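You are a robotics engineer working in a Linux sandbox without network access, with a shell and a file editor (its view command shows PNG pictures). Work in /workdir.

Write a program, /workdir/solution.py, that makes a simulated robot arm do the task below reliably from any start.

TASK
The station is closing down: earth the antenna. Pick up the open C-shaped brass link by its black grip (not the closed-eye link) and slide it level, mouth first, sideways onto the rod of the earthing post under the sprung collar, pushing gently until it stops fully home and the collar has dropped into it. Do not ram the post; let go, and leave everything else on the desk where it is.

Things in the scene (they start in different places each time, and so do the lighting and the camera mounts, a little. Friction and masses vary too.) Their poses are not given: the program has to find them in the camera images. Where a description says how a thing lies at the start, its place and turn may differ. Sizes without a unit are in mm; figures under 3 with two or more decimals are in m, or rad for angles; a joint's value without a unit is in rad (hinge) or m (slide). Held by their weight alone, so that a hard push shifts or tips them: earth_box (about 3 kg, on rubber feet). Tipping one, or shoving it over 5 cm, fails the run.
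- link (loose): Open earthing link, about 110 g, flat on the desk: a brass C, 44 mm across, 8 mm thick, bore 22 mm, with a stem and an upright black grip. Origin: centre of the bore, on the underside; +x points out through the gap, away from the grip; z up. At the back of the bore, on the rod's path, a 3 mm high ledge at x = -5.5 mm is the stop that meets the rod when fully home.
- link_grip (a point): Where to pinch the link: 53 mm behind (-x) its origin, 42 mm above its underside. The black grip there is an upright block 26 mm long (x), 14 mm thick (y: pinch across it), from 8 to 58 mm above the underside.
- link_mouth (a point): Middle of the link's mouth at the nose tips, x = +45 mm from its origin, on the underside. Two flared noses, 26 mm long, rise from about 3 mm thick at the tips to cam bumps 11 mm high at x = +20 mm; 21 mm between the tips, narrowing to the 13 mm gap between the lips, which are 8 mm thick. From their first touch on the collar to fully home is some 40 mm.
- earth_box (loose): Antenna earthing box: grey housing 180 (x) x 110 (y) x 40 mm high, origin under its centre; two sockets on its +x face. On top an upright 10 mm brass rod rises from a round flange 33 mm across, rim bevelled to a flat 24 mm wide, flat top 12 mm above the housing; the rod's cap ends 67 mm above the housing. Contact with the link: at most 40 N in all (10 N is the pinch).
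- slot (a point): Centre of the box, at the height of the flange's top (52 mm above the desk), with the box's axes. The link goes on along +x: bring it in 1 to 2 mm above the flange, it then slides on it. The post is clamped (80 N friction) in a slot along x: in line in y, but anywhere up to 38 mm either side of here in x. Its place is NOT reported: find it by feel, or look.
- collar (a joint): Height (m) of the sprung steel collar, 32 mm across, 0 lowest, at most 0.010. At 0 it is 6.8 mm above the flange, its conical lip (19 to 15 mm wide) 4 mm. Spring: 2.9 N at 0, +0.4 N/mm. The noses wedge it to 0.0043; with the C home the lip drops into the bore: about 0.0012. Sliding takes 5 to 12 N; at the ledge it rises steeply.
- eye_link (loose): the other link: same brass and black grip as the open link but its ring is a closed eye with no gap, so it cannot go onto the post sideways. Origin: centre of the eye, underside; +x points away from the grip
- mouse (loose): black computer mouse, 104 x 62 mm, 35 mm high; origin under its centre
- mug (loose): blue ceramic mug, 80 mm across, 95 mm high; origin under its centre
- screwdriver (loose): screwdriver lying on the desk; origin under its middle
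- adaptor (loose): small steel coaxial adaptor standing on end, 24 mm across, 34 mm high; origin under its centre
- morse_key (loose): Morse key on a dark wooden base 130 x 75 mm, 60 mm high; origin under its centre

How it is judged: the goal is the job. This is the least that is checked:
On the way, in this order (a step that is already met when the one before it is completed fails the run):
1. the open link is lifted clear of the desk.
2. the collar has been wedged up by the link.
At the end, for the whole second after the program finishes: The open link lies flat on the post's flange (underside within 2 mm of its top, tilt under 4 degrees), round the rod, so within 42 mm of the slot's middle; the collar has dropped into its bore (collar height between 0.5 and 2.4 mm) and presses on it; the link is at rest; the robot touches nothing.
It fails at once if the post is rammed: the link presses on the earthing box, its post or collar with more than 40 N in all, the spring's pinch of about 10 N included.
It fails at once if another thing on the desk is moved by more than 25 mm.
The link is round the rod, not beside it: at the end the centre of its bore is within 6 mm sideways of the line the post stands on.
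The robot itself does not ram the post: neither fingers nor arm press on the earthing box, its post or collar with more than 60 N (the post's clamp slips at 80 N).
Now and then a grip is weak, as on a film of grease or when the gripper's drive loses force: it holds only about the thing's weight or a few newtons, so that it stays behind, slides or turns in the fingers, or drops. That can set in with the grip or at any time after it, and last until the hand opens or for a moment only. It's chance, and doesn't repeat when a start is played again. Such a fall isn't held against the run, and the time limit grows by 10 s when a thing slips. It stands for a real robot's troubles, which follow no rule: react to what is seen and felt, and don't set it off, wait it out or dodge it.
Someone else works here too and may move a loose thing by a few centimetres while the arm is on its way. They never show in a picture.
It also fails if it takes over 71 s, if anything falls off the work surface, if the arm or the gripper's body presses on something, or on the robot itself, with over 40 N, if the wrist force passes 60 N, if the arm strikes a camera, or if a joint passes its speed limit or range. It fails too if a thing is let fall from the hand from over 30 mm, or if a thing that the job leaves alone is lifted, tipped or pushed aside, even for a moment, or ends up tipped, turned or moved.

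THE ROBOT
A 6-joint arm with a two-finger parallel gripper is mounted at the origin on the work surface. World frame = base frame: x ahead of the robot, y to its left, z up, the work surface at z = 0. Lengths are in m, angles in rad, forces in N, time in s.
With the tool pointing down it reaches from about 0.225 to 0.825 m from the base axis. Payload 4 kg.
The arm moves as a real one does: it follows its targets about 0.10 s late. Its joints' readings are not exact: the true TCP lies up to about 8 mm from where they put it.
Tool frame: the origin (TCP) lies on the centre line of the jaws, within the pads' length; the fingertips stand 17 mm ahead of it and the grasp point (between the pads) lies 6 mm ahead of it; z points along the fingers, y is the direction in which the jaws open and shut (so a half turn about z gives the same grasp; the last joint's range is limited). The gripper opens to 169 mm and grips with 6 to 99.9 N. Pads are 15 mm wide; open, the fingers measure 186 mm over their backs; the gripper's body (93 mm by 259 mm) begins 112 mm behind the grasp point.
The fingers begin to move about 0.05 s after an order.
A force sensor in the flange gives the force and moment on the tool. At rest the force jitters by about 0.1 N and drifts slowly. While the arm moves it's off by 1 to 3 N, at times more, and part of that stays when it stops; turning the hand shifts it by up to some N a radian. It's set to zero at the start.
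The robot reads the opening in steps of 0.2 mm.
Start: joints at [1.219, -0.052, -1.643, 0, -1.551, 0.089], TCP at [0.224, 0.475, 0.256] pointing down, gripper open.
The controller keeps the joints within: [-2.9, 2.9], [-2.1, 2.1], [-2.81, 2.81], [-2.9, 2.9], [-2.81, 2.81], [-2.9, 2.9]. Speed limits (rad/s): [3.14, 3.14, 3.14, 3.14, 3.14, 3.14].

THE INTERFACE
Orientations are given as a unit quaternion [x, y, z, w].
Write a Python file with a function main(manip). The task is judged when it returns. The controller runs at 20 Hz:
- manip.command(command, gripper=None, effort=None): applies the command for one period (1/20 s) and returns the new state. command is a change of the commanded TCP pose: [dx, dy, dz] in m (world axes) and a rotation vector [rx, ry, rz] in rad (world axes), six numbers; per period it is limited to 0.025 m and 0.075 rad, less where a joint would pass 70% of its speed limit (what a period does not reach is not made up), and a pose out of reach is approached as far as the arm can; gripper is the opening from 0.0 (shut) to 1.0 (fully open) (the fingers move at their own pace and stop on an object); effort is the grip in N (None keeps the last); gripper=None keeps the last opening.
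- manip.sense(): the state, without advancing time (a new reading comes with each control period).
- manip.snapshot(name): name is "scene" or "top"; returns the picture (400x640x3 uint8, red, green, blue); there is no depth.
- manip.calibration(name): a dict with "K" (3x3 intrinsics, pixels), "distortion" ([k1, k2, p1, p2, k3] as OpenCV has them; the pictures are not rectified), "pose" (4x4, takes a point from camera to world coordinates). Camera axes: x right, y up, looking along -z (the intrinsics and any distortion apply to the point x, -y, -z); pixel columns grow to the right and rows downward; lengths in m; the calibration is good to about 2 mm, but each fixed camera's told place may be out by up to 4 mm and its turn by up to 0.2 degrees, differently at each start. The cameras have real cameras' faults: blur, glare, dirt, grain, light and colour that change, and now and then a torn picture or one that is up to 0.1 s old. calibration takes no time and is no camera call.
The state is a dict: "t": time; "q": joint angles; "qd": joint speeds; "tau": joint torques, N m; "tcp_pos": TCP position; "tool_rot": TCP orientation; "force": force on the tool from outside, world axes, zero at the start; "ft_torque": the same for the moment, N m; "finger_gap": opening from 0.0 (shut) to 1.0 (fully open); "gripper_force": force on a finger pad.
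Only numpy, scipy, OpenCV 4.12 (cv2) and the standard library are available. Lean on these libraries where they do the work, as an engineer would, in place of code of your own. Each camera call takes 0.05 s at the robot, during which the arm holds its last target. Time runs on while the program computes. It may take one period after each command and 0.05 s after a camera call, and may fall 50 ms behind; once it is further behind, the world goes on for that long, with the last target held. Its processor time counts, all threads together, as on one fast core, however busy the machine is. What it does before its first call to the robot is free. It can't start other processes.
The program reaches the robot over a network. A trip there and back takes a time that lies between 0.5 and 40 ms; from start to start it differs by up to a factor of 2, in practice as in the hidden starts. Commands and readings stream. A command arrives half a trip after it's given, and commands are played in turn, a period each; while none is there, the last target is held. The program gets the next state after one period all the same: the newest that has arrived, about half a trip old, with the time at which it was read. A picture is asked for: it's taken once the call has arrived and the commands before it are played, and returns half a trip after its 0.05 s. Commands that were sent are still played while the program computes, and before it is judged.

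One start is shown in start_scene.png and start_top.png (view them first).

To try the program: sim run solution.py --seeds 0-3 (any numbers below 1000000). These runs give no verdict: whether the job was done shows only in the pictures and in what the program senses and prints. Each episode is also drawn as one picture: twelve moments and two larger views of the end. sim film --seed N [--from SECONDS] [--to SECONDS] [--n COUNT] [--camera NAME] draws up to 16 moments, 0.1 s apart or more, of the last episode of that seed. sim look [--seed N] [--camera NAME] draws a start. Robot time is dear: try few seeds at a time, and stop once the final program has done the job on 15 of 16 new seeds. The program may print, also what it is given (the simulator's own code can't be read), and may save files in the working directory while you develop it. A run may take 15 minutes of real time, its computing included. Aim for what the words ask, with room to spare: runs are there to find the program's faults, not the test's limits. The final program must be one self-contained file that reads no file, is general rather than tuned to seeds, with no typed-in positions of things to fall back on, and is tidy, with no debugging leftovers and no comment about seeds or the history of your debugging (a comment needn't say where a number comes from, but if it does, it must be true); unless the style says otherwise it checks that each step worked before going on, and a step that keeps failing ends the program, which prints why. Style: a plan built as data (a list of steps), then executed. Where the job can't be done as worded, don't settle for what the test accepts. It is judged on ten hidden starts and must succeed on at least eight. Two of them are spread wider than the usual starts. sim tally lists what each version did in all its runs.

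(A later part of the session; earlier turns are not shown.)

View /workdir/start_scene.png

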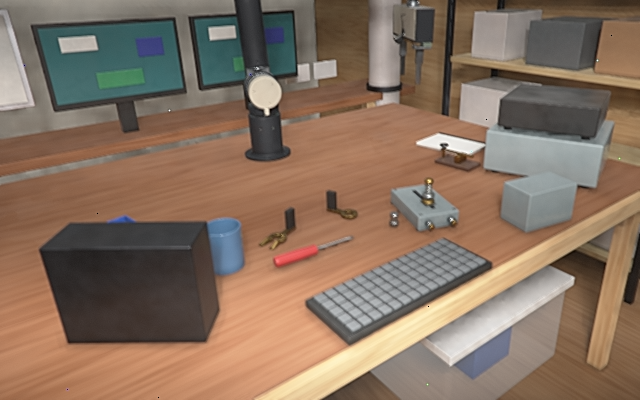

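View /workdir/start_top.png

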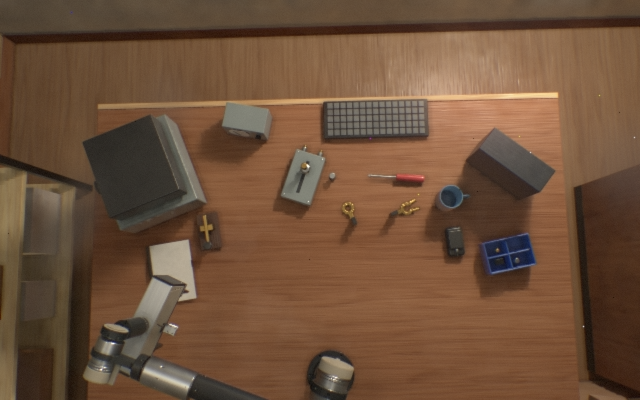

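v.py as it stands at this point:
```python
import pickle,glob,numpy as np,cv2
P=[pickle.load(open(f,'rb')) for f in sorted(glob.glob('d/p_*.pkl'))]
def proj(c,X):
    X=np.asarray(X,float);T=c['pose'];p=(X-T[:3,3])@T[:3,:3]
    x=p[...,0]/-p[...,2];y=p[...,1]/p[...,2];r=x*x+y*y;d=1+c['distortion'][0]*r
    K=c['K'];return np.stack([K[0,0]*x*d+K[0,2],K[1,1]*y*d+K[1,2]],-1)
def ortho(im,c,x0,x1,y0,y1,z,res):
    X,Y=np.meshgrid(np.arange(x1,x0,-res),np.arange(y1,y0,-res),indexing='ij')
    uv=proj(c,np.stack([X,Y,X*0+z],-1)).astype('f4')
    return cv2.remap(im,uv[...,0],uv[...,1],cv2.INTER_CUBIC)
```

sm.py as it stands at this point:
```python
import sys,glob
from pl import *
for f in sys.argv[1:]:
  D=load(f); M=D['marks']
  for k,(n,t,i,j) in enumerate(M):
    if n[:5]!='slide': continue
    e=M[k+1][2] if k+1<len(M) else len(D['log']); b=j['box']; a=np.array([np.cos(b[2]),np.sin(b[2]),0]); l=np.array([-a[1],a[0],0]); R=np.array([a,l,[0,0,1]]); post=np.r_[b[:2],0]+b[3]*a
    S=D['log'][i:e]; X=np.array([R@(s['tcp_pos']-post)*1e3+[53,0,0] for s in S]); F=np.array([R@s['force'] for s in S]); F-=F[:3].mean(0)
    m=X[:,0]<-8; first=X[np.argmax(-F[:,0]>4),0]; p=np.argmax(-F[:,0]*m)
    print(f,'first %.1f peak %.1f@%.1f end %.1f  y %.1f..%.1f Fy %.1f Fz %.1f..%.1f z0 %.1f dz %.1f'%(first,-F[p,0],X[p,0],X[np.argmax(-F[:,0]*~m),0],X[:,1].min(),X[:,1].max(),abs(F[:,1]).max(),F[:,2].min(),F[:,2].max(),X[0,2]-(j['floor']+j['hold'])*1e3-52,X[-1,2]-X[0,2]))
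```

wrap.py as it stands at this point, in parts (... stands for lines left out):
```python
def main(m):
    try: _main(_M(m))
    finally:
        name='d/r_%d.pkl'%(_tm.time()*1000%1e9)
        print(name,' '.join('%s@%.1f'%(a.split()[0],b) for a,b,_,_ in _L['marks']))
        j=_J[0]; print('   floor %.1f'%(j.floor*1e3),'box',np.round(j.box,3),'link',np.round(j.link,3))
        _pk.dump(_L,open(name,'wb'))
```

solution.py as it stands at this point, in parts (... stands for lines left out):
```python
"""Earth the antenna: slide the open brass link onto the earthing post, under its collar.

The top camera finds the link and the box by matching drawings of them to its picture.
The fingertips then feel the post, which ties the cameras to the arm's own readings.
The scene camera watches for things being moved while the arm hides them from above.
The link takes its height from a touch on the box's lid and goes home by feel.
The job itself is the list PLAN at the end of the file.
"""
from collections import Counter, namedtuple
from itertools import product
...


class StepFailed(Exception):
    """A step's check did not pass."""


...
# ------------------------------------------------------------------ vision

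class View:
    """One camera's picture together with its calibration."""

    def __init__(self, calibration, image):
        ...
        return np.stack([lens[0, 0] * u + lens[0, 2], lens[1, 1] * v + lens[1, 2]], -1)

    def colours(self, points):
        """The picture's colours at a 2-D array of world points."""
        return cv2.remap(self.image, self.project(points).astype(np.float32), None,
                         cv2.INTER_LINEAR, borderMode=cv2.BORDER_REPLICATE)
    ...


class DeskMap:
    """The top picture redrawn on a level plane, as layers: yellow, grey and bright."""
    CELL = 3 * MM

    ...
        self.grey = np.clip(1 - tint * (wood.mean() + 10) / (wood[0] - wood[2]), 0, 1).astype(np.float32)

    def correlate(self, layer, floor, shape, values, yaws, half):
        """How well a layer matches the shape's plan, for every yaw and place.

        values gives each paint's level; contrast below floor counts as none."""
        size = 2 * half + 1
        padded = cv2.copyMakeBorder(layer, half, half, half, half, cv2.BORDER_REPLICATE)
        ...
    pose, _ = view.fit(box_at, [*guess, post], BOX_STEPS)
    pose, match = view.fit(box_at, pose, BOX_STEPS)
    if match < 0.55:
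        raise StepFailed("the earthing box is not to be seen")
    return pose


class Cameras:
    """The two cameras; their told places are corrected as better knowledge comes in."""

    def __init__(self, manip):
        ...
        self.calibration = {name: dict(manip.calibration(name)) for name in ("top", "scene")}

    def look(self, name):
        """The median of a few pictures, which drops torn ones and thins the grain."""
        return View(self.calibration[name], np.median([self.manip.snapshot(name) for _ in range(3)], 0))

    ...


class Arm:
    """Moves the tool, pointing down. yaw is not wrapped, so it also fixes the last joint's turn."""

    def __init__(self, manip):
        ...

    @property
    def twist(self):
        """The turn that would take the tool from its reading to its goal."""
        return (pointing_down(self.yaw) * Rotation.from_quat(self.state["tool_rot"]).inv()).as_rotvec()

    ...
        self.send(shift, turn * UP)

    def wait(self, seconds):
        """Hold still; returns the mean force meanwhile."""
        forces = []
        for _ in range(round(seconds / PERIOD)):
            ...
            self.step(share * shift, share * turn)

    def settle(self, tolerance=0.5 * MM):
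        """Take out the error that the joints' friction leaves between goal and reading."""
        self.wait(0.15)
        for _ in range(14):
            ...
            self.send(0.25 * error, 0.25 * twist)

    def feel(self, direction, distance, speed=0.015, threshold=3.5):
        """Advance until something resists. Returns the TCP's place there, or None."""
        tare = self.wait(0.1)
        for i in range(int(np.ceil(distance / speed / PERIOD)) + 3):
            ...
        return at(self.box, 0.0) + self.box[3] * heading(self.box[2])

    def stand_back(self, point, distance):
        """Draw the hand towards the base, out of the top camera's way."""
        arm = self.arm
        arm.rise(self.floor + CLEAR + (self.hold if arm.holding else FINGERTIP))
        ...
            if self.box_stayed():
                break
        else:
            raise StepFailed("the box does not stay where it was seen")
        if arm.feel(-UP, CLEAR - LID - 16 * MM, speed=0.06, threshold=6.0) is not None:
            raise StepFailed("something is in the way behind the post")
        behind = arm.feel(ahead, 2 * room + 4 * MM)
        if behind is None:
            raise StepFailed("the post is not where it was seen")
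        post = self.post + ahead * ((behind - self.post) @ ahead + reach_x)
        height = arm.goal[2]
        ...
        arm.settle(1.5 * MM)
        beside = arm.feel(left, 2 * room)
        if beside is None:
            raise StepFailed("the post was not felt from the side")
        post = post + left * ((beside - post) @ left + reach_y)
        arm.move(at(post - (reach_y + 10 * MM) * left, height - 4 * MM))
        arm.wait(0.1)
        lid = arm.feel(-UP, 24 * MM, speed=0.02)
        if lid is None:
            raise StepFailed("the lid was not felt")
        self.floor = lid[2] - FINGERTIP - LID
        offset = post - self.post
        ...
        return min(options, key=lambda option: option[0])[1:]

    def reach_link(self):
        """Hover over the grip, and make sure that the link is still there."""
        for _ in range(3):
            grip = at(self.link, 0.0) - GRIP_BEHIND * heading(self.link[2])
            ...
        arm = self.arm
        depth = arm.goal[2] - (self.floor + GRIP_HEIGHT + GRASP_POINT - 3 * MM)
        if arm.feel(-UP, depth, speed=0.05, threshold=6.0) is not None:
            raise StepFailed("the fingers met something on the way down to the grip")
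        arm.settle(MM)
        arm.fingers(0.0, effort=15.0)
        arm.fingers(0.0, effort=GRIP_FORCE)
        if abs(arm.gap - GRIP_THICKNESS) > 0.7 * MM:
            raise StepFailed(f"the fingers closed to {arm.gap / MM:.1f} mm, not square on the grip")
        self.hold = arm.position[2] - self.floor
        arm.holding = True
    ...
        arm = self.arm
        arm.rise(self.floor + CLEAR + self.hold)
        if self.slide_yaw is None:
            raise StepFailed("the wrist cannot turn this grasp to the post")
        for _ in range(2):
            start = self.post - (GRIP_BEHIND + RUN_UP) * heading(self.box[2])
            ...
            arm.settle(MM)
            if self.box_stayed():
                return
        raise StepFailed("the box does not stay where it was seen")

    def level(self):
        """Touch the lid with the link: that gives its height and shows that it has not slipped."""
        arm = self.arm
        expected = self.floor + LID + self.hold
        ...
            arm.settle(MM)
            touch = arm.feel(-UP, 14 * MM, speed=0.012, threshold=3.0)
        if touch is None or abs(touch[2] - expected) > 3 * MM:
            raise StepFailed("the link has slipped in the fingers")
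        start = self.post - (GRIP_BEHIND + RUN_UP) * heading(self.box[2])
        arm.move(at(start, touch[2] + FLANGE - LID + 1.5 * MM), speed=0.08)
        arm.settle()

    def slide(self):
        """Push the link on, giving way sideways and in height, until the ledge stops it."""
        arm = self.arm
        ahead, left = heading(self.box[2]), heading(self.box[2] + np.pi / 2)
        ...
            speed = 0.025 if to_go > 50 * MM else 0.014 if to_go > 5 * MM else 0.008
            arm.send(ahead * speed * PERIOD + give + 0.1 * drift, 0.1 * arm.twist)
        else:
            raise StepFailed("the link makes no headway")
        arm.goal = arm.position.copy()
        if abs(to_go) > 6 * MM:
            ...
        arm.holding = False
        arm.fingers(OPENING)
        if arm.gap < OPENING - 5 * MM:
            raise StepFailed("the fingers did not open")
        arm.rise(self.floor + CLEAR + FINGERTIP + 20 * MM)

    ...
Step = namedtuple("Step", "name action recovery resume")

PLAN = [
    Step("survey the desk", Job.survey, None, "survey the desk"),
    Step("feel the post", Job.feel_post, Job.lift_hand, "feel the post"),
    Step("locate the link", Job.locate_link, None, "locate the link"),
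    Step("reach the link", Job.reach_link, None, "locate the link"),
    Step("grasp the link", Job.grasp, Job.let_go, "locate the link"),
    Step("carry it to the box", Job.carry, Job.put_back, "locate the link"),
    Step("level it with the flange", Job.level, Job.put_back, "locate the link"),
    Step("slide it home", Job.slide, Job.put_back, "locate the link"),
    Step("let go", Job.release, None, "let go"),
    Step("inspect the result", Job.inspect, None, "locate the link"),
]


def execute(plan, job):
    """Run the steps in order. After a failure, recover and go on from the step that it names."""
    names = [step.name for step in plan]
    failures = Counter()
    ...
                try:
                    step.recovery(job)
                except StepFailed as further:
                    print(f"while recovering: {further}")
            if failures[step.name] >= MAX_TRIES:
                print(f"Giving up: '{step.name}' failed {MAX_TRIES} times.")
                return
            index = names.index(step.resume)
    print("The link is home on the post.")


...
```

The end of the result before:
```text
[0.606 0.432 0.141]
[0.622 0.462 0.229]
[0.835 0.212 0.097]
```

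```bash
cd /workdir; cat > solution.py <<'E'
"""Earth the antenna: slide the open brass link onto the earthing post, under its collar.

The top camera finds the link and the box by matching drawings of them to its picture.
The fingertips then feel the post, which ties the cameras to the arm's own readings.
The scene camera watches for things being moved while the arm hides them from above.
The link takes its height from a touch on the box's lid and goes home by feel.
The job itself is the list PLAN near the end of the file.
"""
from collections import Counter, namedtuple
from itertools import product

import cv2
import numpy as np
from scipy.optimize import least_squares
from scipy.spatial.transform import Rotation

cv2.setNumThreads(1)

MM = 1e-3
UP = np.array([0.0, 0.0, 1.0])

# The robot.
PERIOD = 0.05
LAG = 0.12
FULL_OPENING = 169 * MM
FINGERTIP = 17 * MM                     # ahead of the TCP
GRASP_POINT = 6 * MM                    # ahead of the TCP
SHUT_FINGERS = (7.5 * MM, 8.5 * MM)     # half their size along the tool's x and y
WRIST_RANGE = 2.83
WORK_AREA = ((0.2, -0.6), (0.87, 0.6))

# The things.
GRIP_BEHIND = 53 * MM
GRIP_THICKNESS = 14 * MM
NOSE_AHEAD = 45 * MM
LID = 40 * MM
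FLANGE = 52 * MM
CAP = 107 * MM
COLLAR_RADIUS = 16 * MM
WEDGE_TRAVEL = 38.5 * MM                # from the collar's first resistance to the ledge
PINCHED = 24 * MM                       # with the rod this near the bore, the collar holds the link

# How the job is done.
CLEAR = CAP + 15 * MM                   # fingertips or link pass over everything at this height
PINCH_HEIGHT = 39 * MM                  # of the grasp point above the link's underside
RUN_UP = 68 * MM                        # from the bore to the rod where the slide starts
OPENING = 38 * MM
GRIP_FORCE = 95.0
LIGHT_GRIP = 6.0
CONTACT_FORCE = 4.0
HOME_FORCE = 14.0
JAM_FORCE = 20.0
MAX_TRIES = 4


class StepFailed(Exception):
    """A step's check did not pass."""


def heading(yaw):
    return np.array([np.cos(yaw), np.sin(yaw), 0.0])


def axes(yaw):
    """Ahead and left."""
    return heading(yaw), heading(yaw + np.pi / 2)


def at(point, height):
    return np.array([point[0], point[1], height])


def wrapped(angle):
    return (angle + np.pi) % (2 * np.pi) - np.pi


def deadband(value, width):
    return value - np.clip(value, -width, width)


# ------------------------------------------------------------------ shapes
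# A shape is a list of convex parts, (paint, corners), in drawing order. Sizes here are in mm.

def prism(outline, z0, z1):
    return np.array([(x, y, z) for z in (z0, z1) for x, y in outline]) * MM


def block(x0, x1, y0, y1, z0, z1):
    return prism([(x0, y0), (x1, y0), (x1, y1), (x0, y1)], z0, z1)


def disc(radius, z0, z1):
    turns = np.linspace(0, 2 * np.pi, 14, endpoint=False)
    return prism([(radius * np.cos(a), radius * np.sin(a)) for a in turns], z0, z1)


def ring(half_gap):
    turns = np.radians(np.linspace(half_gap, 360 - half_gap, 11))
    return [("brass", prism([(r * np.cos(a), r * np.sin(a)) for r in (11, 22) for a in ends], 0, 8))
            for ends in zip(turns, turns[1:])]


def nose(side):
    corners = [(9, 6.5, 8), (15, 16, 8), (20, 6.5, 11), (20, 16, 11), (45, 10.5, 3), (44, 19.5, 3)]
    return "brass", np.array([(x, side * y, h) for x, y, z in corners for h in (0, z)]) * MM


HANDLE = [("brass", block(-66, -20, -7, 7, 0, 8)), ("black", block(-66, -40, -7, 7, 8, 58))]
OPEN_LINK = ring(40) + [nose(1), nose(-1)] + HANDLE
EYE_LINK = ring(0) + HANDLE
HOUSING = [("side", block(-90, 90, -55, 55, 3, 40)),
           *[("socket", block(90, 106, y - 6, y + 6, 14, 26)) for y in (-30, 30)],
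           *[("tip", block(106, 114, y - 4, y + 4, 16, 24)) for y in (-30, 30)],
           ("lid", block(-90, 90, -55, 55, 40, 40)),
           ("slot", block(-58, 58, -5, 5, 40, 40))]
POST_FOOT = [("flange", disc(16.5, 40, 50))]
POST_HEAD = [("steel", disc(16, 59, 68)), ("steel", disc(9, 68, 99)), ("tip", disc(11, 99, 107))]

# A link's pose is x, y, yaw and, unless it lies flat on the desk, z and pitch.
# The box's pose is x, y, yaw and the post's place along the slot.
LINK_STEPS = (MM, MM, 0.03, MM, 0.03)
BOX_STEPS = (MM, MM, 0.012, MM)


def corners_of(shape):
    return np.vstack([corners for _, corners in shape])


def placed(shape, position, yaw, pitch=0.0):
    turn = Rotation.from_euler("ZY", [yaw, pitch]).as_matrix()
    return [(paint, corners @ turn.T + position) for paint, corners in shape]


def link_at(pose, shape=OPEN_LINK):
    height, pitch = pose[3:] if len(pose) > 3 else (0.0, 0.0)
    return placed(shape, at(pose, height), pose[2], pitch)


def post_of(box):
    return at(box, 0.0) + box[3] * heading(box[2])


def box_layers(box):
    """The parts of the box that a link would hide, and those that would hide a link."""
    return (placed(HOUSING, at(box, 0.0), box[2]) + placed(POST_FOOT, post_of(box), box[2]),
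            placed(POST_HEAD, post_of(box), box[2]))


def box_at(box):
    return sum(box_layers(box), [])


# ------------------------------------------------------------------ vision

class View:
    """One camera's picture together with its calibration."""

    def __init__(self, calibration, image):
        self.calibration = calibration
        self.image = image.astype(np.float32)

    def project(self, points):
        pose, lens = self.calibration["pose"], self.calibration["K"]
        k1, k2, p1, p2, k3 = self.calibration["distortion"]
        p = (np.asarray(points) - pose[:3, 3]) @ pose[:3, :3]
        x, y = -p[..., 0] / p[..., 2], p[..., 1] / p[..., 2]
        r = x * x + y * y
        radial = 1 + r * (k1 + r * (k2 + r * k3))
        u = x * radial + 2 * p1 * x * y + p2 * (r + 2 * x * x)
        v = y * radial + 2 * p2 * x * y + p1 * (r + 2 * y * y)
        return np.stack([lens[0, 0] * u + lens[0, 2], lens[1, 1] * v + lens[1, 2]], -1)

    def along_ray(self, point, height):
        """The point at the given height that falls on the same pixel."""
        eye = self.calibration["pose"][:3, 3]
        return eye + (point - eye) * (height - eye[2]) / (point[2] - eye[2])

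    def colours(self, points):
        """The picture's colours at a 2-D array of world points."""
        return cv2.remap(self.image, self.project(points).astype(np.float32), None,
                         cv2.INTER_LINEAR, borderMode=cv2.BORDER_REPLICATE)


class Patch:
    """The part of a picture round a shape, for comparing with drawings of that shape.

    The paints' colours are solved for, and colour differences are weighted by their noise,
    so light and shadow hardly matter. A backdrop is drawn under and over the shape."""

    def __init__(self, view, shape, margin, backdrop):
        self.view = view
        self.under, self.over = backdrop
        uv = view.project(corners_of(shape))
        size = np.array(view.image.shape[1::-1])
        self.low = np.clip(uv.min(0) - margin, 0, size - 8).astype(int)
        self.high = np.clip(uv.max(0) + margin + 1, self.low + 8, size).astype(int)
        pixels = view.image[self.low[1]:self.high[1], self.low[0]:self.high[0]]
        rows, columns = np.indices(pixels.shape[:2]).reshape(2, -1)
        self.ground = [np.ones(rows.size), rows / 50, columns / 50]
        self.pixels = pixels.reshape(-1, 3)
        noise = np.cov(self.residual(shape).reshape(-1, 3).T) + 0.5 * np.eye(3)
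        self.pixels = self.pixels @ np.linalg.cholesky(np.linalg.inv(noise))

    def coverage(self, shape, fine=5):
        """For each paint, the share it covers of each pixel."""
        if not shape:
            return []
        paints = list(dict.fromkeys(paint for paint, _ in shape))
        width, height = self.high - self.low
        labels = np.zeros((height * fine, width * fine), np.uint8)
        uv = self.view.project(corners_of(shape))
        uv = np.round(((uv - self.low + 0.5) * fine - 0.5) * 16).astype(np.int32)
        ends = np.cumsum([len(corners) for _, corners in shape])
        for (paint, corners), end in zip(shape, ends):
            hull = cv2.convexHull(uv[end - len(corners):end])
            cv2.fillConvexPoly(labels, hull, paints.index(paint) + 1, shift=4)
        layers = [cv2.resize(cv2.compare(labels, i + 1, cv2.CMP_EQ), (width, height),
                             interpolation=cv2.INTER_AREA) for i in range(len(paints))]
        return [cv2.GaussianBlur(layer.astype(np.float32) / 255, (0, 0), 0.6).ravel() for layer in layers]

    def residual(self, shape):
        basis = np.stack(self.ground + self.coverage(self.under + shape + self.over), 1)
        normal = basis.T @ basis + 1e-3 * np.eye(basis.shape[1])
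        return (self.pixels - basis @ np.linalg.solve(normal, basis.T @ self.pixels)).ravel()


def fit(views, build, guess, steps, rivals=(), backdrop=([], [])):
    """Adjust a pose until its drawing, build(pose), matches the views.

    The fit starts from the best of guess and its rivals. Returns the pose and its match:
    the share of the picture's variation around it that the drawing explains."""
    guess = np.array(guess, float)
    steps = np.array(steps[:len(guess)])
    patches = [Patch(view, build(guess), 10 if len(rivals) else 4, backdrop) for view in views]

    def residual(shape):
        return np.concatenate([patch.residual(shape) for patch in patches])

    def misfit(u):
        return residual(build(guess + u * steps))

    def slope(u):
        return np.stack([(misfit(u + e) - misfit(u - e)) / 2 for e in np.eye(len(u))], 1)

    if len(rivals):
        start = min([guess, *rivals], key=lambda pose: np.sum(residual(build(pose)) ** 2))
        return fit(views, build, start, steps, backdrop=backdrop)
    best = least_squares(misfit, np.zeros(len(guess)), slope, loss="soft_l1", f_scale=1.5,
                         x_scale=3.0, ftol=1e-3, max_nfev=8)
    return guess + best.x * steps, 1 - np.sum(best.fun ** 2) / np.sum(residual([]) ** 2)


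def around(pose, reach, pitch=6 * MM):
    """Copies of a pose on a grid in x and y."""
    shifts = np.arange(-reach, reach + pitch / 2, pitch)
    return [np.r_[pose[:2] + shift, pose[2:]] for shift in product(shifts, repeat=2)]


class DeskMap:
    """The top picture redrawn on a level plane, as layers: yellow, grey and bright."""
    CELL = 3 * MM

    def __init__(self, view, height):
        x, y = np.meshgrid(*(np.arange(a, b, self.CELL) for a, b in zip(*WORK_AREA)))
        self.points = np.stack([x, y, np.full_like(x, height)], -1)
        image = view.colours(self.points)
        wood = np.median(image[::4, ::4].reshape(-1, 3), 0)
        across = np.cross(wood, np.ones(3))     # blind to the wood, its shadows and white glare
        self.yellow = (image @ (across * np.sign(across[1]) / np.linalg.norm(across))).astype(np.float32)
        self.bright = image.mean(2)
        tint = (image[..., 0] - image[..., 2]) / (self.bright + 10)
        self.grey = np.clip(1 - tint * (wood.mean() + 10) / (wood[0] - wood[2]), 0, 1).astype(np.float32)

    def correlate(self, layer, floor, shape, values, yaws, half):
        """How well a layer matches the shape's plan, for every yaw and place.

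        values gives each paint's level; contrast below floor counts for little."""
        size = 2 * half + 1
        padded = cv2.copyMakeBorder(layer, half, half, half, half, cv2.BORDER_REPLICATE)
        variance = cv2.blur(padded ** 2, (size, size)) - cv2.blur(padded, (size, size)) ** 2
        scale = size * np.sqrt(np.maximum(variance[half:-half, half:-half], 0) + floor ** 2)
        scores = []
        for yaw in yaws:
            plan = np.zeros((size * 3, size * 3), np.float32)
            for paint, corners in placed(shape, np.zeros(3), yaw):
                points = np.round((corners[:, :2] / self.CELL + half) * 3 + 1).astype(np.int32)
                cv2.fillConvexPoly(plan, cv2.convexHull(points), values.get(paint, 0.0))
            plan = cv2.resize(plan, (size, size), interpolation=cv2.INTER_AREA)
            plan = cv2.GaussianBlur(plan - plan.mean(), (0, 0), 0.7)
            scores.append(cv2.matchTemplate(padded, plan / np.linalg.norm(plan), cv2.TM_CCORR) / scale)
        return np.array(scores)

    def peak(self, scores, yaws):
        k, row, column = np.unravel_index(np.argmax(scores), scores.shape)
        return np.array([*self.points[row, column, :2], yaws[k]])

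    def free_spot(self, near):
        """A bare part of the desk at a comfortable reach, not far from a point."""
        def standing_out(layer):
            return cv2.blur(layer, (3, 3)) - cv2.blur(layer, (61, 61))

        taken = ((cv2.blur(self.grey, (3, 3)) > 0.6) | (np.abs(standing_out(self.yellow)) > 6)
                 | (standing_out(self.bright) < -0.45 * np.median(self.bright)))
        room = cv2.distanceTransform((~taken).astype(np.uint8), cv2.DIST_L2, 5) * self.CELL
        places = self.points[..., :2]
        awkward = np.abs(np.linalg.norm(places, axis=2) - 0.46) > 0.05
        merit = np.minimum(room, 0.11) - 0.1 * np.linalg.norm(places - near[:2], axis=2) - awkward
        return self.points[np.unravel_index(np.argmax(merit), merit.shape)]


def find_box(top):
    """The box's pose; its +x end is the one away from the robot."""
    desk = DeskMap(top, LID)
    yaws = np.radians(np.arange(-82.5, 90, 7.5))
    lid = HOUSING[-2:]
    guess = desk.peak(desk.correlate(desk.grey, 0.1, lid, {"lid": 1.0, "slot": 1.0}, yaws, 38)
                      + 0.5 * desk.correlate(desk.bright, 4.0, lid, {"slot": -1.0}, yaws, 16), yaws)
    posts = np.arange(-42, 43, 2) * MM
    caps = top.colours([at(guess, CAP) + np.outer(posts, heading(guess[2]))])[0]
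    post = posts[np.argmax(np.convolve(caps[:, 0] - caps[:, 2], np.ones(7), "same"))]
    pose, _ = fit([top], box_at, [*guess, post], BOX_STEPS)
    pose, match = fit([top], box_at, pose, BOX_STEPS)
    if match < 0.5:
        raise StepFailed("the earthing box is not to be seen")
    return pose


def lies_over(link, box, top):
    """Whether the link, as the top camera sees it, overlaps the box's lid."""
    ends = [at(link, 0.0) + s * heading(link[2]) for s in (-GRIP_BEHIND, 0.0, NOSE_AHEAD - 10 * MM)]
    local = (np.array([top.along_ray(end, LID) for end in ends]) - at(box, LID)) @ np.array(axes(box[2])).T
    return (np.abs(local) < corners_of(HOUSING[:1]).max(0)[:2]).all(1).any()


def fit_link_on_box(top, scene, seen, box):
    """The full pose of a link that rests on the box or leans against it."""
    rests = [(LID, 0), (FLANGE, 0), (48 * MM, -8), (0.0, 0), (14 * MM, -12), (26 * MM, -24),
             (40 * MM, -38), (18 * MM, 24), (32 * MM, 45)]
    poses = [np.array([*top.along_ray(at(seen, 0.0), z)[:2], seen[2], z, np.radians(pitch)])
             for z, pitch in rests]
    pose, _ = fit([top, scene], link_at, poses[0], LINK_STEPS, poses[1:], box_layers(box))
    return fit([top, scene], link_at, pose, LINK_STEPS, backdrop=box_layers(box))[0]


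def find_link(top, scene, box):
    """The open link's pose."""
    desk = DeskMap(top, 6 * MM)
    yaws = np.radians(np.arange(0, 360, 12))
    scores = desk.correlate(desk.yellow, 1.0, OPEN_LINK, {"brass": 1.0}, yaws, 18)
    backdrop = box_layers(box)
    for _ in range(4):
        guess = desk.peak(scores, yaws)
        scores[:, np.linalg.norm(desk.points[..., :2] - guess[:2], axis=2) < 25 * MM] = 0
        if lies_over(guess, box, top):
            guess = fit_link_on_box(top, scene, guess, box)
        pose, match = fit([top], lambda p: link_at([*p, *guess[3:]]), guess[:3], LINK_STEPS, backdrop=backdrop)
        _, as_eye = fit([top], lambda p: link_at([*p, *guess[3:]], EYE_LINK), guess[:3], LINK_STEPS,
                        backdrop=backdrop)
        if match > max(0.3, as_eye):
            return np.r_[pose, guess[3:]]
    raise StepFailed("the open link is not to be seen standing on its underside")


class Cameras:
    """The two cameras; their told places are corrected as better knowledge comes in."""

    def __init__(self, manip):
        self.manip = manip
        self.calibration = {name: dict(manip.calibration(name)) for name in ("top", "scene")}

    def look(self, name):
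        """The median of a few pictures, which drops torn ones and thins the grain."""
        return View(self.calibration[name], np.median([self.manip.snapshot(name) for _ in range(3)], 0))

    def shift(self, name, offset):
        pose = np.array(self.calibration[name]["pose"], float)
        pose[:3, 3] += offset
        self.calibration[name]["pose"] = pose


class Watch:
    """Remembers where the scene camera sees a thing, to tell later whether it is still there."""

    def __init__(self, scene, build, pose, steps):
        self.build, self.steps = build, steps
        self.pose, self.match = fit([scene], build, pose, steps, around(pose, 6 * MM))

    def confirms(self, scene):
        pose, match = fit([scene], self.build, self.pose, self.steps)
        return np.linalg.norm(pose[:2] - self.pose[:2]) < 5 * MM and match > max(0.55 * self.match, 0.3)


# ------------------------------------------------------------------ the arm

class Arm:
    """Moves the tool, pointing down. yaw is not wrapped, so it also fixes the last joint's turn."""

    def __init__(self, manip):
        self.manip = manip
        self.state = manip.sense()
        self.goal = self.position.copy()
        q = self.state["q"]
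        self.yaw = q[0] - q[5]
        x, y, _ = self.goal
        self.shoulder_offset = np.hypot(x, y) * np.sin(q[0] - np.arctan2(y, x))
        self.holding = False
        self.least_grip = 0.0

    @property
    def position(self):
        return np.asarray(self.state["tcp_pos"])

    @property
    def force(self):
        return np.asarray(self.state["force"])

    @property
    def gap(self):
        return self.state["finger_gap"] * FULL_OPENING

    @property
    def twist(self):
        """The turn that would take the tool from its reading to its goal."""
        goal = Rotation.from_euler("ZX", [self.yaw, np.pi])
        return (goal * Rotation.from_quat(self.state["tool_rot"]).inv()).as_rotvec()

    def base_turn(self, point):
        return np.arctan2(point[1], point[0]) + np.arcsin(self.shoulder_offset / np.hypot(*point[:2]))

    def reaches(self, point, yaw):
        return abs(self.base_turn(point) - yaw) < WRIST_RANGE

    def send(self, shift=(0, 0, 0), turn=(0, 0, 0), **fingers):
        """One control period; a held link is checked on in every one."""
        self.state = self.manip.command(np.r_[shift, turn], **fingers)
        if self.holding and self.gap < GRIP_THICKNESS / 2:
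            self.holding = False
            raise StepFailed("the link has slipped out of the fingers")
        if self.holding and self.state["gripper_force"] < self.least_grip:
            raise StepFailed("the grip has lost its force")

    def step(self, shift, turn=0.0):
        self.goal = self.goal + shift
        self.yaw += turn
        self.send(shift, turn * UP)

    def wait(self, seconds):
        """Hold still; returns the mean force meanwhile."""
        forces = []
        for _ in range(round(seconds / PERIOD)):
            self.send()
            forces.append(self.force)
        return np.mean(forces, 0)

    def fingers(self, opening, effort=None, wait=True):
        self.send(gripper=opening / FULL_OPENING, effort=effort)
        gaps = [self.gap]
        while wait and len(gaps) < 40 and (len(gaps) < 5 or np.ptp(gaps[-3:]) > 0.3 * MM):
            self.send()
            gaps.append(self.gap)

    def move(self, target, yaw=None, speed=0.33):
        """A straight move through free space, with a smooth start and stop."""
        shift = target - self.goal
        turn = 0.0 if yaw is None else yaw - self.yaw
        swing = self.base_turn(target) - self.base_turn(self.goal)
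        length = np.linalg.norm(shift)
        cruise = max(length / speed, abs(turn) / 1.35, abs(swing) / 1.1, abs(swing - turn) / 1.6)
        ramp = np.hanning(int(np.clip(10 * np.sqrt(cruise), 3, 8)) + 2)[1:-1]
        profile = np.convolve(np.ones(int(cruise / PERIOD) + 1), ramp)
        for share in profile / profile.sum():
            self.step(share * shift, share * turn)
            if -self.force @ shift > 16.0 * length:
                self.step(-np.clip(3 * share, 0, 1) * shift, -np.clip(3 * share, 0, 1) * turn)
                raise StepFailed("the hand ran into something")

    def rise(self, height):
        if height > self.goal[2] + MM:
            self.move(at(self.goal, height), speed=0.2)

    def settle(self, tolerance=0.5 * MM):
        """Take out the error that the joints' friction leaves between goal and reading."""
        self.wait(0.15)
        for _ in range(14):
            error, twist = self.goal - self.position, self.twist
            if np.linalg.norm(error) < tolerance and np.linalg.norm(twist) < 6 * tolerance:
                break
            self.send(0.25 * np.clip(error, -0.02, 0.02), 0.25 * twist)

    def feel(self, direction, distance, speed=0.017, threshold=3.5):
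        """Advance until something resists. Returns the TCP's place there, or None."""
        tare = self.wait(0.1)
        for i in range(int(np.ceil(distance / speed / PERIOD)) + 3):
            self.step(direction * np.clip(distance - i * speed * PERIOD, 0.0, speed * PERIOD))
            if (tare - self.force) @ direction > threshold:
                self.step(-direction * speed * LAG / 2)
                self.wait(0.1)
                if (tare - self.force) @ direction > threshold / 2:
                    return self.position.copy()
                self.step(direction * speed * LAG / 2)
        return None


# ------------------------------------------------------------------ the job

class Job:
    """The steps of the job, their recoveries, and what they have found out so far."""

    def __init__(self, manip):
        self.arm = Arm(manip)
        self.cameras = Cameras(manip)
        self.desk = None
        self.box = self.box_watch = None
        self.link = self.link_watch = None
        self.floor = 0.0            # what the arm reads as the desk's height
        self.room = 17 * MM         # allowed for the cameras' error before the post is felt
        self.hold = PINCH_HEIGHT + GRASP_POINT      # from the link's underside up to the TCP
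        self.grasp_turn = 0.0       # the tool's yaw less the held link's
        self.slide_yaw = None       # the tool's yaw less the box's in the slide; None if out of range
        self.pinched = False        # the link is so far on that the collar holds it

    @property
    def post(self):
        return post_of(self.box)

    @property
    def grip(self):
        """Where the grasp point goes on the link, as it was last seen."""
        point = np.array([[-GRIP_BEHIND, 0.0, PINCH_HEIGHT]])
        return corners_of(link_at(self.link, [("grip", point)]))[0]

    @property
    def lies_flat(self):
        return len(self.link) == 3

    @property
    def run_up(self):
        return self.post - (GRIP_BEHIND + RUN_UP) * heading(self.box[2])

    def needs_placing(self):
        return not self.pinched

    # Helpers of several steps.

    def lift_hand(self):
        self.arm.rise(self.floor + CLEAR + (self.hold if self.arm.holding else FINGERTIP))

    def stand_back(self, point, distance):
        """Draw the hand towards the base, out of the top camera's way."""
        arm = self.arm
        self.lift_hand()
        bearing = np.arctan2(point[1], point[0])
        target = at(heading(bearing) * max(np.hypot(*point[:2]) - distance, 0.26), arm.goal[2])
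        arm.move(target, None if arm.holding else bearing)
        arm.wait(0.15)

    def relocate_box(self, top, scene):
        """The box may have moved; its post is clamped and has not."""
        post = self.box[3]
        pose, _ = fit([top], lambda p: box_at([*p, post]), find_box(top)[:3], BOX_STEPS)
        self.box = np.r_[pose, post]
        self.box_watch = Watch(scene, box_at, self.box, BOX_STEPS)

    def go_to_box(self, place, turn):
        """Hover at place(), turned with the box, and follow the box if it is moved meanwhile."""
        for _ in range(3):
            self.lift_hand()
            height = self.floor + CLEAR + (self.hold if self.arm.holding else FINGERTIP)
            self.arm.move(at(place(), height), self.box[2] + turn)
            self.arm.settle(1.5 * MM)
            if self.box_watch is None or self.box_watch.confirms(self.cameras.look("scene")):
                return
            before = self.post
            self.stand_back(self.box, 0.29)
            self.relocate_box(self.cameras.look("top"), self.cameras.look("scene"))
            if np.linalg.norm(self.post - before) < 3 * MM:
                self.box_watch = None
        raise StepFailed("the box does not stay where it was seen")

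    def choose_grasp(self):
        """The tool's yaw at the grip: of the two ways round, one that the wrist can take to the post."""
        arm = self.arm
        ends = [self.run_up, self.post - GRIP_BEHIND * heading(self.box[2])]
        options = []
        for k in range(-4, 4):
            yaw = self.link[2] + k * np.pi
            if arm.reaches(self.grip, yaw):
                options.append((100 + abs(yaw - arm.yaw), yaw, None))
                options += [(abs(yaw - arm.yaw) + abs(self.box[2] + turn - yaw), yaw, turn)
                            for turn in ([-np.pi, np.pi] if k % 2 else [0.0])
                            if all(arm.reaches(end, self.box[2] + turn) for end in ends)]
        _, yaw, self.slide_yaw = min(options, key=lambda option: option[0])
        self.grasp_turn = yaw - self.link[2]
        return yaw

    # The steps.

    def survey(self):
        self.arm.fingers(0.0, effort=20.0, wait=False)
        top, scene = self.cameras.look("top"), self.cameras.look("scene")
        self.desk = DeskMap(top, 0.0)
        self.box = find_box(top)
        seen, _ = fit([scene], box_at, self.box, BOX_STEPS, around(self.box, 24 * MM))
        self.cameras.shift("scene", at(self.box - seen, 0.0))
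        self.box_watch = Watch(scene, box_at, self.box, BOX_STEPS)
        self.link = find_link(top, scene, self.box)

    def feel_post(self):
        """With shut fingers, touch the collar from behind and from the side, and then the lid."""
        arm = self.arm
        reach_x, reach_y = (COLLAR_RADIUS + half for half in SHUT_FINGERS)
        self.go_to_box(lambda: self.post - (reach_x + self.room) * heading(self.box[2]), 0.0)
        ahead, left = axes(self.box[2])
        if arm.feel(-UP, CLEAR - LID - 17 * MM, speed=0.06, threshold=6.0) is not None:
            raise StepFailed("something is in the way behind the post")
        behind = arm.feel(ahead, 2 * self.room + 4 * MM)
        if behind is None:
            raise StepFailed("the post is not where it was seen")
        post = self.post + ahead * ((behind - self.post) @ ahead + reach_x)
        height = arm.goal[2]
        arm.move(arm.goal - 9 * MM * ahead)
        beside = at(post - (reach_y + self.room) * left, height)
        arm.move(beside - (reach_x + 6 * MM) * ahead, speed=0.15)
        arm.move(beside, speed=0.15)
        arm.settle(1.5 * MM)
        touch = arm.feel(left, 2 * self.room)
        if touch is None:
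            raise StepFailed("the post was not felt from the side")
        post += left * ((touch - post) @ left + reach_y)
        arm.move(at(post - (reach_y + 10 * MM) * left, height - 4 * MM))
        arm.wait(0.1)
        lid = arm.feel(-UP, 26 * MM, speed=0.02)
        if lid is None:
            raise StepFailed("the lid was not felt")
        self.floor = lid[2] - FINGERTIP - LID
        offset = post - self.post
        for name in self.cameras.calibration:
            self.cameras.shift(name, offset)
        for pose in [self.box, self.link] + ([self.box_watch.pose] if self.box_watch else []):
            pose[:2] += offset[:2]

    def locate_link(self):
        self.lift_hand()
        self.arm.fingers(OPENING, wait=False)
        self.stand_back(self.link, 0.19)
        top, scene = self.cameras.look("top"), self.cameras.look("scene")
        self.link = find_link(top, scene, self.box)
        self.link_watch = Watch(scene, link_at, self.link, LINK_STEPS) if self.lies_flat else None
        rod = np.array(axes(self.link[2])) @ (self.post - at(self.link, 0.0))
        self.pinched = not self.lies_flat and abs(rod[0]) < PINCHED and abs(rod[1]) < 6 * MM
        if self.pinched:
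            self.link[3:] = FLANGE, 0.0

    def reach_link(self):
        """Hover over the grip, and make sure that the link is still there."""
        arm = self.arm
        for _ in range(3):
            hover = self.grip + (self.floor + 33 * MM + FINGERTIP) * UP
            arm.rise(hover[2])
            arm.move(at(hover, arm.goal[2]), self.choose_grasp())
            arm.move(hover, speed=0.2)
            arm.settle(MM)
            if self.link_watch is None or self.link_watch.confirms(self.cameras.look("scene")):
                return
            before = self.grip
            self.locate_link()
            if np.linalg.norm(self.grip - before) < 3 * MM:
                self.link_watch = None
        raise StepFailed("the link does not stay where it was seen")

    def grasp(self):
        arm = self.arm
        depth = arm.goal[2] - (self.floor + self.grip[2] + GRASP_POINT)
        if arm.feel(-UP, depth, speed=0.05, threshold=6.0) is not None:
            raise StepFailed("the fingers met something on the way down to the grip")
        arm.settle(MM)
        arm.fingers(0.0, effort=15.0)
        arm.fingers(0.0, effort=GRIP_FORCE)
        if not -1.5 * MM < arm.gap - GRIP_THICKNESS < 0.2 * MM:
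            raise StepFailed(f"the fingers closed to {arm.gap / MM:.1f} mm, not square on the grip")
        if arm.state["gripper_force"] < GRIP_FORCE / 2:
            raise StepFailed("the grip has no force")
        self.hold = arm.position[2] - self.floor - (self.grip[2] - PINCH_HEIGHT)
        arm.holding, arm.least_grip = True, GRIP_FORCE / 3

    def check_hold(self):
        if not self.lies_flat:
            raise StepFailed("the link lay on the box, so it may not be level in the hand")
        if self.slide_yaw is None:
            raise StepFailed("the wrist cannot turn this grasp to the post")

    def carry(self):
        self.go_to_box(lambda: self.run_up, self.slide_yaw)

    def level(self):
        """Touch the lid with the link: that gives its height and shows that it has not slipped."""
        arm = self.arm
        expected = self.floor + LID + self.hold
        touch = arm.feel(-UP, arm.goal[2] - expected - 7 * MM, speed=0.06, threshold=6.0)
        if touch is None:
            arm.settle(MM)
            touch = arm.feel(-UP, 12 * MM, speed=0.012, threshold=3.0)
        if touch is None or abs(touch[2] - expected) > 3 * MM:
            raise StepFailed("the link has slipped in the fingers")
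        arm.move(at(self.run_up, touch[2] + FLANGE - LID + 1.5 * MM), speed=0.08)
        arm.settle()

    def slide(self):
        """Push the link on, giving way sideways and in height, until the ledge stops it."""
        arm = self.arm
        ahead, left = axes(arm.yaw - self.grasp_turn)
        line = arm.goal.copy()
        home = self.post @ ahead - GRIP_BEHIND      # the TCP's place along the slide at the ledge
        slack = 11 * MM
        wedging = self.pinched
        shoved = 0.0
        tare = arm.wait(0.15)
        for _ in range(300):
            force = arm.force - tare
            push, to_go = -force @ ahead, home - arm.position @ ahead
            if not wedging and push > CONTACT_FORCE and to_go < WEDGE_TRAVEL + slack:
                wedging = True
                home, to_go, slack = home - to_go + WEDGE_TRAVEL, WEDGE_TRAVEL, 6 * MM
            self.pinched = wedging and to_go < PINCHED + 3 * MM
            if to_go < slack and (push > HOME_FORCE or (to_go < -slack and push > 0.7 * HOME_FORCE)):
                break
            if push > JAM_FORCE or shoved > 15 * MM:
                raise StepFailed(f"the link jams {to_go / MM:.0f} mm before home")
            if to_go < (-slack if wedging else WEDGE_TRAVEL - slack - 3 * MM):
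                raise StepFailed("the hand goes on without the link")
            advance = PERIOD * (0.025 if to_go > 52 * MM else 0.014 if to_go > 5 * MM else 0.008)
            shoved = shoved + advance if push > 0.8 * HOME_FORCE else 0.0
            give = 0.08 * MM * (left * deadband(force @ left, 1.5) + UP * deadband(force[2], 2.0))
            line += give
            drift = line - arm.position
            drift -= ahead * (drift @ ahead)
            arm.goal = arm.position.copy()
            arm.send(advance * ahead + give + 0.1 * drift, 0.1 * arm.twist)
        else:
            raise StepFailed("the link makes no headway")
        for _ in range(20):
            if (tare - arm.force) @ ahead < CONTACT_FORCE:
                break
            arm.send(-0.4 * MM * ahead, 0.1 * arm.twist)
        arm.goal = arm.position.copy()

    def let_go(self):
        arm = self.arm
        arm.holding = False
        arm.fingers(OPENING, effort=GRIP_FORCE)
        if arm.gap < OPENING - 8 * MM:
            raise StepFailed("the fingers did not open")
        self.lift_hand()

    def inspect(self):
        self.stand_back(self.box, 0.29)
        top = self.cameras.look("top")
        post = self.box[3]

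        def joined(pose):
            under, over = box_layers([*pose, post])
            return under + link_at([*post_of([*pose, post])[:2], pose[2], FLANGE, 0.0]) + over

        self.box[:3] = fit([top], joined, self.box[:3], BOX_STEPS)[0]
        pose, match = fit([top], lambda p: link_at([*p, FLANGE, 0.0]), [*self.post[:2], self.box[2]],
                          LINK_STEPS, backdrop=box_layers(self.box))
        self.link = np.r_[pose, FLANGE, 0.0]
        if match < 0.25 or np.linalg.norm(pose[:2] - self.post[:2]) > 4.5 * MM:
            raise StepFailed("the link is not seen to be home")

    # The recoveries.

    def allow_more_room(self):
        self.room += 6 * MM
        self.lift_hand()

    def look_around(self):
        """Clear the top camera's view of the whole desk and take the box's place afresh."""
        self.stand_back(self.link, 1.0)
        self.relocate_box(self.cameras.look("top"), self.cameras.look("scene"))

    def back_off_post(self):
        """Draw the noses clear of the collar, unless it holds on to them."""
        arm = self.arm
        ahead, left = axes(arm.yaw - self.grasp_turn)
        rod = self.post - arm.goal - GRIP_BEHIND * ahead
        low = arm.goal[2] < self.floor + self.hold + FLANGE + 15 * MM
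        if low and abs(rod @ left) < 35 * MM and 0 < rod @ ahead < RUN_UP - 4 * MM:
            tare = arm.force
            self.pinched = arm.feel(-ahead, RUN_UP - rod @ ahead, speed=0.03,
                                    threshold=8.0 + max(0.0, -tare @ ahead)) is not None

    def set_down(self):
        """Lower the link onto the desk; if it hangs nose down, let it swing level as it lands."""
        arm = self.arm
        flat = self.floor + self.hold
        touch = arm.feel(-UP, arm.goal[2] - flat + 12 * MM, speed=0.06, threshold=4.0)
        if touch is None or touch[2] < flat + 6 * MM:
            return
        arm.fingers(0.0, effort=LIGHT_GRIP, wait=False)
        radius = np.hypot(GRIP_BEHIND + NOSE_AHEAD, PINCH_HEIGHT)
        depths = np.linspace(min(touch[2] - flat + PINCH_HEIGHT, radius), PINCH_HEIGHT + 2 * MM, 5)
        for drop, back in zip(-np.diff(depths), np.diff(np.sqrt(radius ** 2 - depths ** 2))):
            shift = -drop * UP - back * heading(arm.yaw - self.grasp_turn)
            length = np.linalg.norm(shift)
            if arm.feel(shift / length, length, speed=0.07, threshold=6.0) is not None:
                break

    def start_over(self):
        """Leave the link where it can be grasped afresh: under the collar, or flat on the desk."""
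        arm = self.arm
        arm.least_grip = 0.0
        if arm.holding and not self.pinched:
            self.back_off_post()
        if arm.holding and not self.pinched:
            stayed = np.linalg.norm((arm.goal - self.grip)[:2]) < 5 * MM
            if not (stayed and self.lies_flat and self.slide_yaw is not None):
                self.lift_hand()
                spot = self.desk.free_spot(arm.goal)
                yaw = arm.yaw + np.clip(wrapped(self.box[2] - arm.yaw + self.grasp_turn), -0.9, 0.9)
                yaw = arm.base_turn(spot) + np.clip(yaw - arm.base_turn(spot), -2.6, 2.6)
                arm.move(at(spot - GRIP_BEHIND * heading(yaw - self.grasp_turn), arm.goal[2]), yaw)
                arm.wait(0.1)
            self.set_down()
        self.link = np.r_[(arm.goal + GRIP_BEHIND * heading(arm.yaw - self.grasp_turn))[:2], 0.0]
        self.let_go()

    def after_slide(self):
        """A failed slide may have shifted the box as well."""
        self.start_over()
        self.stand_back(self.box, 0.29)
        self.relocate_box(self.cameras.look("top"), self.cameras.look("scene"))


# ------------------------------------------------------------------ the plan

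Step = namedtuple("Step", "name action recovery resume needed", defaults=[None])
AGAIN = "locate the link"

PLAN = [
    Step("survey the desk", Job.survey, None, "survey the desk"),
    Step("feel the post", Job.feel_post, Job.allow_more_room, "feel the post"),
    Step("locate the link", Job.locate_link, Job.look_around, AGAIN),
    Step("reach the link", Job.reach_link, None, AGAIN),
    Step("grasp the link", Job.grasp, Job.let_go, AGAIN),
    Step("check the hold", Job.check_hold, Job.start_over, AGAIN, Job.needs_placing),
    Step("carry it to the box", Job.carry, Job.start_over, AGAIN, Job.needs_placing),
    Step("level it with the flange", Job.level, Job.start_over, AGAIN, Job.needs_placing),
    Step("slide it home", Job.slide, Job.after_slide, AGAIN),
    Step("let go", Job.let_go, None, "let go"),
    Step("inspect the result", Job.inspect, None, AGAIN),
]


def attempt(job, name, action):
    try:
        action(job)
        return True
    except StepFailed as reason:
        print(f"{job.arm.state['t']:.1f} s, {name}: {reason}")
        return False


def execute(plan, job):
    """Run the steps in order. After a failure, recover and go on from the step that it names."""
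    names = [step.name for step in plan]
    failures = Counter()
    index = 0
    while index < len(plan):
        step = plan[index]
        if (step.needed and not step.needed(job)) or attempt(job, step.name, step.action):
            index += 1
            continue
        failures[step.name] += 1
        if step.recovery and not any(attempt(job, "recovering", step.recovery) for _ in range(3)):
            print(f"Giving up: could not recover from '{step.name}'.")
            return
        if failures[step.name] == MAX_TRIES:
            print(f"Giving up: '{step.name}' failed {MAX_TRIES} times.")
            return
        index = names.index(step.resume)
    print("The link is home on the post.")


def main(manip):
    execute(PLAN, Job(manip))
E
cat > wrap.py <<'E'

# ---- dev wrapper
import pickle as _pk, time as _tm
_main=main; _L={'log':[],'shots':[],'marks':[]}; _J=[]; _cur=['',0]
_FAULT=[]
class _M:
    def __init__(s,m): s.m=m; s.until=-1; s.fake=False
    def sense(s): return s.m.sense()
    def calibration(s,n): return s.m.calibration(n)
    def snapshot(s,n): return s.m.snapshot(n)
    def command(s,c,**k):
        _cur[1]+=1
        if _FAULT and _cur[0].startswith(_FAULT[0]) and _cur[1]>=_FAULT[1]:
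            s.until=len(_L['log'])+_FAULT[3]; k=dict(gripper=_FAULT[2]/169,effort=6); _FAULT.clear(); print('   FAULT',_L['log'][-1]['t']); s.fake=True
        if k.get('gripper',0)>0.2: s.fake=False; s.until=-1
        if len(_L['log'])==s.until: k=dict(gripper=0,effort=95)
        r=s.m.command(c,**k); _L['log'].append(r)
        if s.fake: r=dict(r,gripper_force=95)
        return r
_look=Cameras.look
def _lk(s,n):
    v=_look(s,n); _L['shots'].append((s.manip.sense(),n,dict(v.calibration),v.image.astype('u1'),_J[0].box if _J[0].box is None else _J[0].box.copy())); return v
Cameras.look=_lk
_cf=Watch.confirms
def _m2(s,v):
    r=_cf(s,v)
    if not r: print('   watch no',round(s.match,2))
    return r
Watch.confirms=_m2
_fl=find_link
def find_link(*a):
    r=_fl(*a)
    if len(r)>3: print('   link',r.round(3))
    return r
_fit=fit; _last=[0]
def fit(*a,**k):
    r=_fit(*a,**k); _last[0]=r[1]; return r
_sh=Cameras.shift
def _s2(s,n,o):
    if n=='top': print('   shift',(o*1e3).round(1))
    _sh(s,n,o)
Cameras.shift=_s2
def _w(st):
    def f(job):
        _J[:]=[job]; _cur[:]=st.name,0
        _L['marks'].append((st.name,job.arm.state['t'],len(_L['log']),{k:(v.copy() if hasattr(v,'copy') else v) for k,v in job.__dict__.items() if isinstance(v,(np.ndarray,float))}))
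        st.action(job)
    return st._replace(action=f)
PLAN=[_w(s) for s in PLAN]
def main(m):
    try: _main(_M(m))
    finally:
        name='d/r_%d.pkl'%(_tm.time()*1000%1e9)
        print(name,' '.join('%s@%.0f'%(a.split()[0],b) for a,b,_,_ in _L['marks']))
        j=_J[0]; print('   floor %.1f'%(j.floor*1e3),'box',np.round(j.box,3),'bore-post',((j.link[:2]-j.post[:2])*1e3).round(1),'match %.2f'%_last[0])
        _pk.dump(_L,open(name,'wb'))
E
cat > r.sh <<'E'
cat solution.py wrap.py > dev.py; [ -n "$2" ] && echo "_FAULT[:]=$2" >> dev.py; sim run dev.py --seeds $1 | grep -v '^  printed' | sed 's/(forces smoothed.*limit)//'
E
cat > tv2.py <<'E'
from v import P
from solution import *
import time
for i,p in enumerate(P):
    t=View(p['cal']['top'],np.median(p['top'][:3],0)); s=View(p['cal']['scene'],np.median(p['scene'][:3],0))
    t0=time.time();B=find_box(t); seen,m=fit([s],box_at,B,BOX_STEPS,around(B,.024)); L=find_link(t,s,B)
    print(i,B.round(3),((seen-B)*1e3).round(1),round(m,2),L.round(3),round(time.time()-t0,2),DeskMap(t,0).free_spot(B-[.13,0,0,0]).round(2))
E
OMP_NUM_THREADS=1 python3 tv2.py; mkdir -p old; mv d/r_* old; sh r.sh 9,12,13,14 ; python3 sm.py d/r_*
```

```text
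0 [ 0.696  0.135  0.312 -0.015] [  6.2 -10.5  14.9   0.8] 0.77 [ 0.581 -0.251  4.936] 1.14 [0.5  0.11 0.  ]
1 [ 0.673  0.094 -0.334  0.023] [-13.2   8.4  -3.7  -2.6] 0.73 [ 0.547 -0.085  5.251] 0.77 [0.47 0.11 0.  ]
2 [ 0.589  0.152 -0.151 -0.034] [-0.4 -3.  -6.9 -1.1] 0.79 [ 0.579 -0.111  1.329] 0.74 [0.39 0.17 0.  ]
3 [ 0.669  0.201  0.055 -0.031] [ 2.2 -1.8  2.3 -0.1] 0.72 [ 0.478 -0.015  1.403] 0.7 [0.46 0.21 0.  ]
4 [ 0.584  0.154 -0.289  0.007] [-7.6  0.8 -6.3 -1.4] 0.76 [ 0.466 -0.03   2.213] 0.84 [0.37 0.17 0.  ]
5 [ 0.598  0.14  -0.283  0.007] [-5.9  2.3 -7.1 -0.9] 0.81 [ 0.546 -0.18   0.583] 0.96 [0.4  0.16 0.  ]
6 [0.633 0.273 0.2   0.027] [10.8 -6.6 18.6  0.6] 0.59 [ 0.657 -0.204  4.932] 1.03 [0.43 0.27 0.  ]
7 [ 0.537  0.228 -0.087  0.036] [ 0.1  2.6 -5.1 -0.5] 0.69 [ 0.475 -0.33   2.504] 0.93 [0.32 0.26 0.  ]
8 [ 0.65   0.289 -0.182 -0.016] [-4.6  7.1 -8.3  0.5] 0.59 [ 0.458 -0.333  2.572] 1.02 [0.44 0.25 0.  ]
9 [0.561 0.238 0.193 0.015] [-11.7   5.1   8.4  -1. ] 0.61 [ 0.515 -0.246  1.211] 0.68 [0.35 0.26 0.  ]
10 [ 0.612  0.256 -0.33  -0.028] [ 5.7 -5.  -5.3 -0.7] 0.67 [ 0.464 -0.196  5.691] 0.96 [0.41 0.27 0.  ]
11 [ 0.575  0.117 -0.244  0.001] [ 3.5  3.9 -1.8 -2.2] 0.71 [ 0.601 -0.031  5.325] 1.07 [0.38 0.16 0.  ]
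12 [ 0.639  0.229 -0.225 -0.013] [ 8.5 -9.9 -9.4  1.9] 0.73 [ 0.488 -0.223  3.107] 0.97 [0.44 0.24 0.  ]
13 [ 0.672  0.244 -0.165 -0.033] [-7.5 -5.5 -8.4 -1.5] 0.64 [ 0.641 -0.099  4.416] 0.68 [0.47 0.2  0.  ]
14 [0.647 0.182 0.226 0.018] [-2.3  2.  10.1 -0.7] 0.78 [ 0.474 -0.163  1.734] 0.63 [0.45 0.17 0.  ]
15 [ 0.547  0.23  -0.318  0.005] [  4.5  -3.1 -15.1  -1.7] 0.74 [ 0.494 -0.103  2.413] 0.65 [0.35 0.25 0.  ]
seed 9: ran (40.38 s, 1.2 s of it while the program computed)
  peaks : {'wrist_N': 15.72, 'joint_speed': 0.47}; upsets: ['link was moved 22 mm at 14.0 s']
       shift [-1.1  1.3  0. ]
       watch no 0.75
    The link is home on the post.
    d/r_221635399.pkl survey@0 feel@0 locate@10 reach@13 grasp@21 check@23 carry@23 level@26 slide@30 let@37 inspect@37
       floor 5.4 box [0.56  0.24  0.187 0.015] bore-post [1.4 0.7] match 0.58
seed 12: ran (37.97 s, 0.97 s of it while the program computed)
  peaks : {'wrist_N': 14.53, 'joint_speed': 0.42}
       shift [ 5.2 -1.   0. ]
    The link is home on the post.
    d/r_221637054.pkl survey@0 feel@0 locate@11 reach@14 grasp@16 check@18 carry@18 level@22 slide@27 let@33 inspect@34
       floor 5.6 box [ 0.645  0.228 -0.226 -0.013] bore-post [0.4 0.5] match 0.66
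seed 13: ran (34.95 s, 0.79 s of it while the program computed)
  peaks : {'wrist_N': 15.05, 'joint_speed': 0.43}; upsets: ['link was moved 32 mm at 11.2 s']
       shift [-4.5 -3.1  0. ]
    The link is home on the post.
    d/r_221625609.pkl survey@0 feel@0 locate@10 reach@12 grasp@15 check@17 carry@17 level@20 slide@24 let@30 inspect@31
       floor 5.7 box [ 0.668  0.241 -0.166 -0.033] bore-post [1.7 0.1] match 0.59
seed 14: ran (35.09 s, 1.14 s of it while the program computed)
  peaks : {'wrist_N': 16.06, 'joint_speed': 0.52}
       shift [ 7.  -1.7  0. ]
    The link is home on the post.
    d/r_221627043.pkl survey@0 feel@0 locate@11 reach@14 grasp@17 check@19 carry@19 level@22 slide@25 let@31 inspect@32
       floor 6.0 box [0.654 0.18  0.223 0.018] bore-post [ 0.3 -0. ] match 0.63
seed 9 drawn, picture: /workdir/pics/film_62_9.png
seed 12 drawn, picture: /workdir/pics/film_62_12.png
seed 13 drawn, picture: /workdir/pics/film_62_13.png
seed 14 drawn, picture: /workdir/pics/film_62_14.png
4 run
d/r_221625609.pkl first -37.3 peak 13.1@-32.4 end 0.4  y -1.3..1.2 Fy 2.2 Fz -4.9..4.1 z0 2.6 dz -1.2
d/r_221627043.pkl first -33.0 peak 16.9@-27.3 end 4.4  y -0.5..1.0 Fy 1.5 Fz -5.5..4.9 z0 2.9 dz -0.6
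d/r_221635399.pkl first -30.5 peak 11.5@-24.9 end 7.9  y -0.4..0.8 Fy 2.4 Fz -7.1..5.1 z0 2.2 dz -0.4
d/r_221637054.pkl first -36.1 peak 13.1@-30.7 end 1.9  y -1.1..0.9 Fy 1.9 Fz -5.4..4.4 z0 3.5 dz -1.2
```

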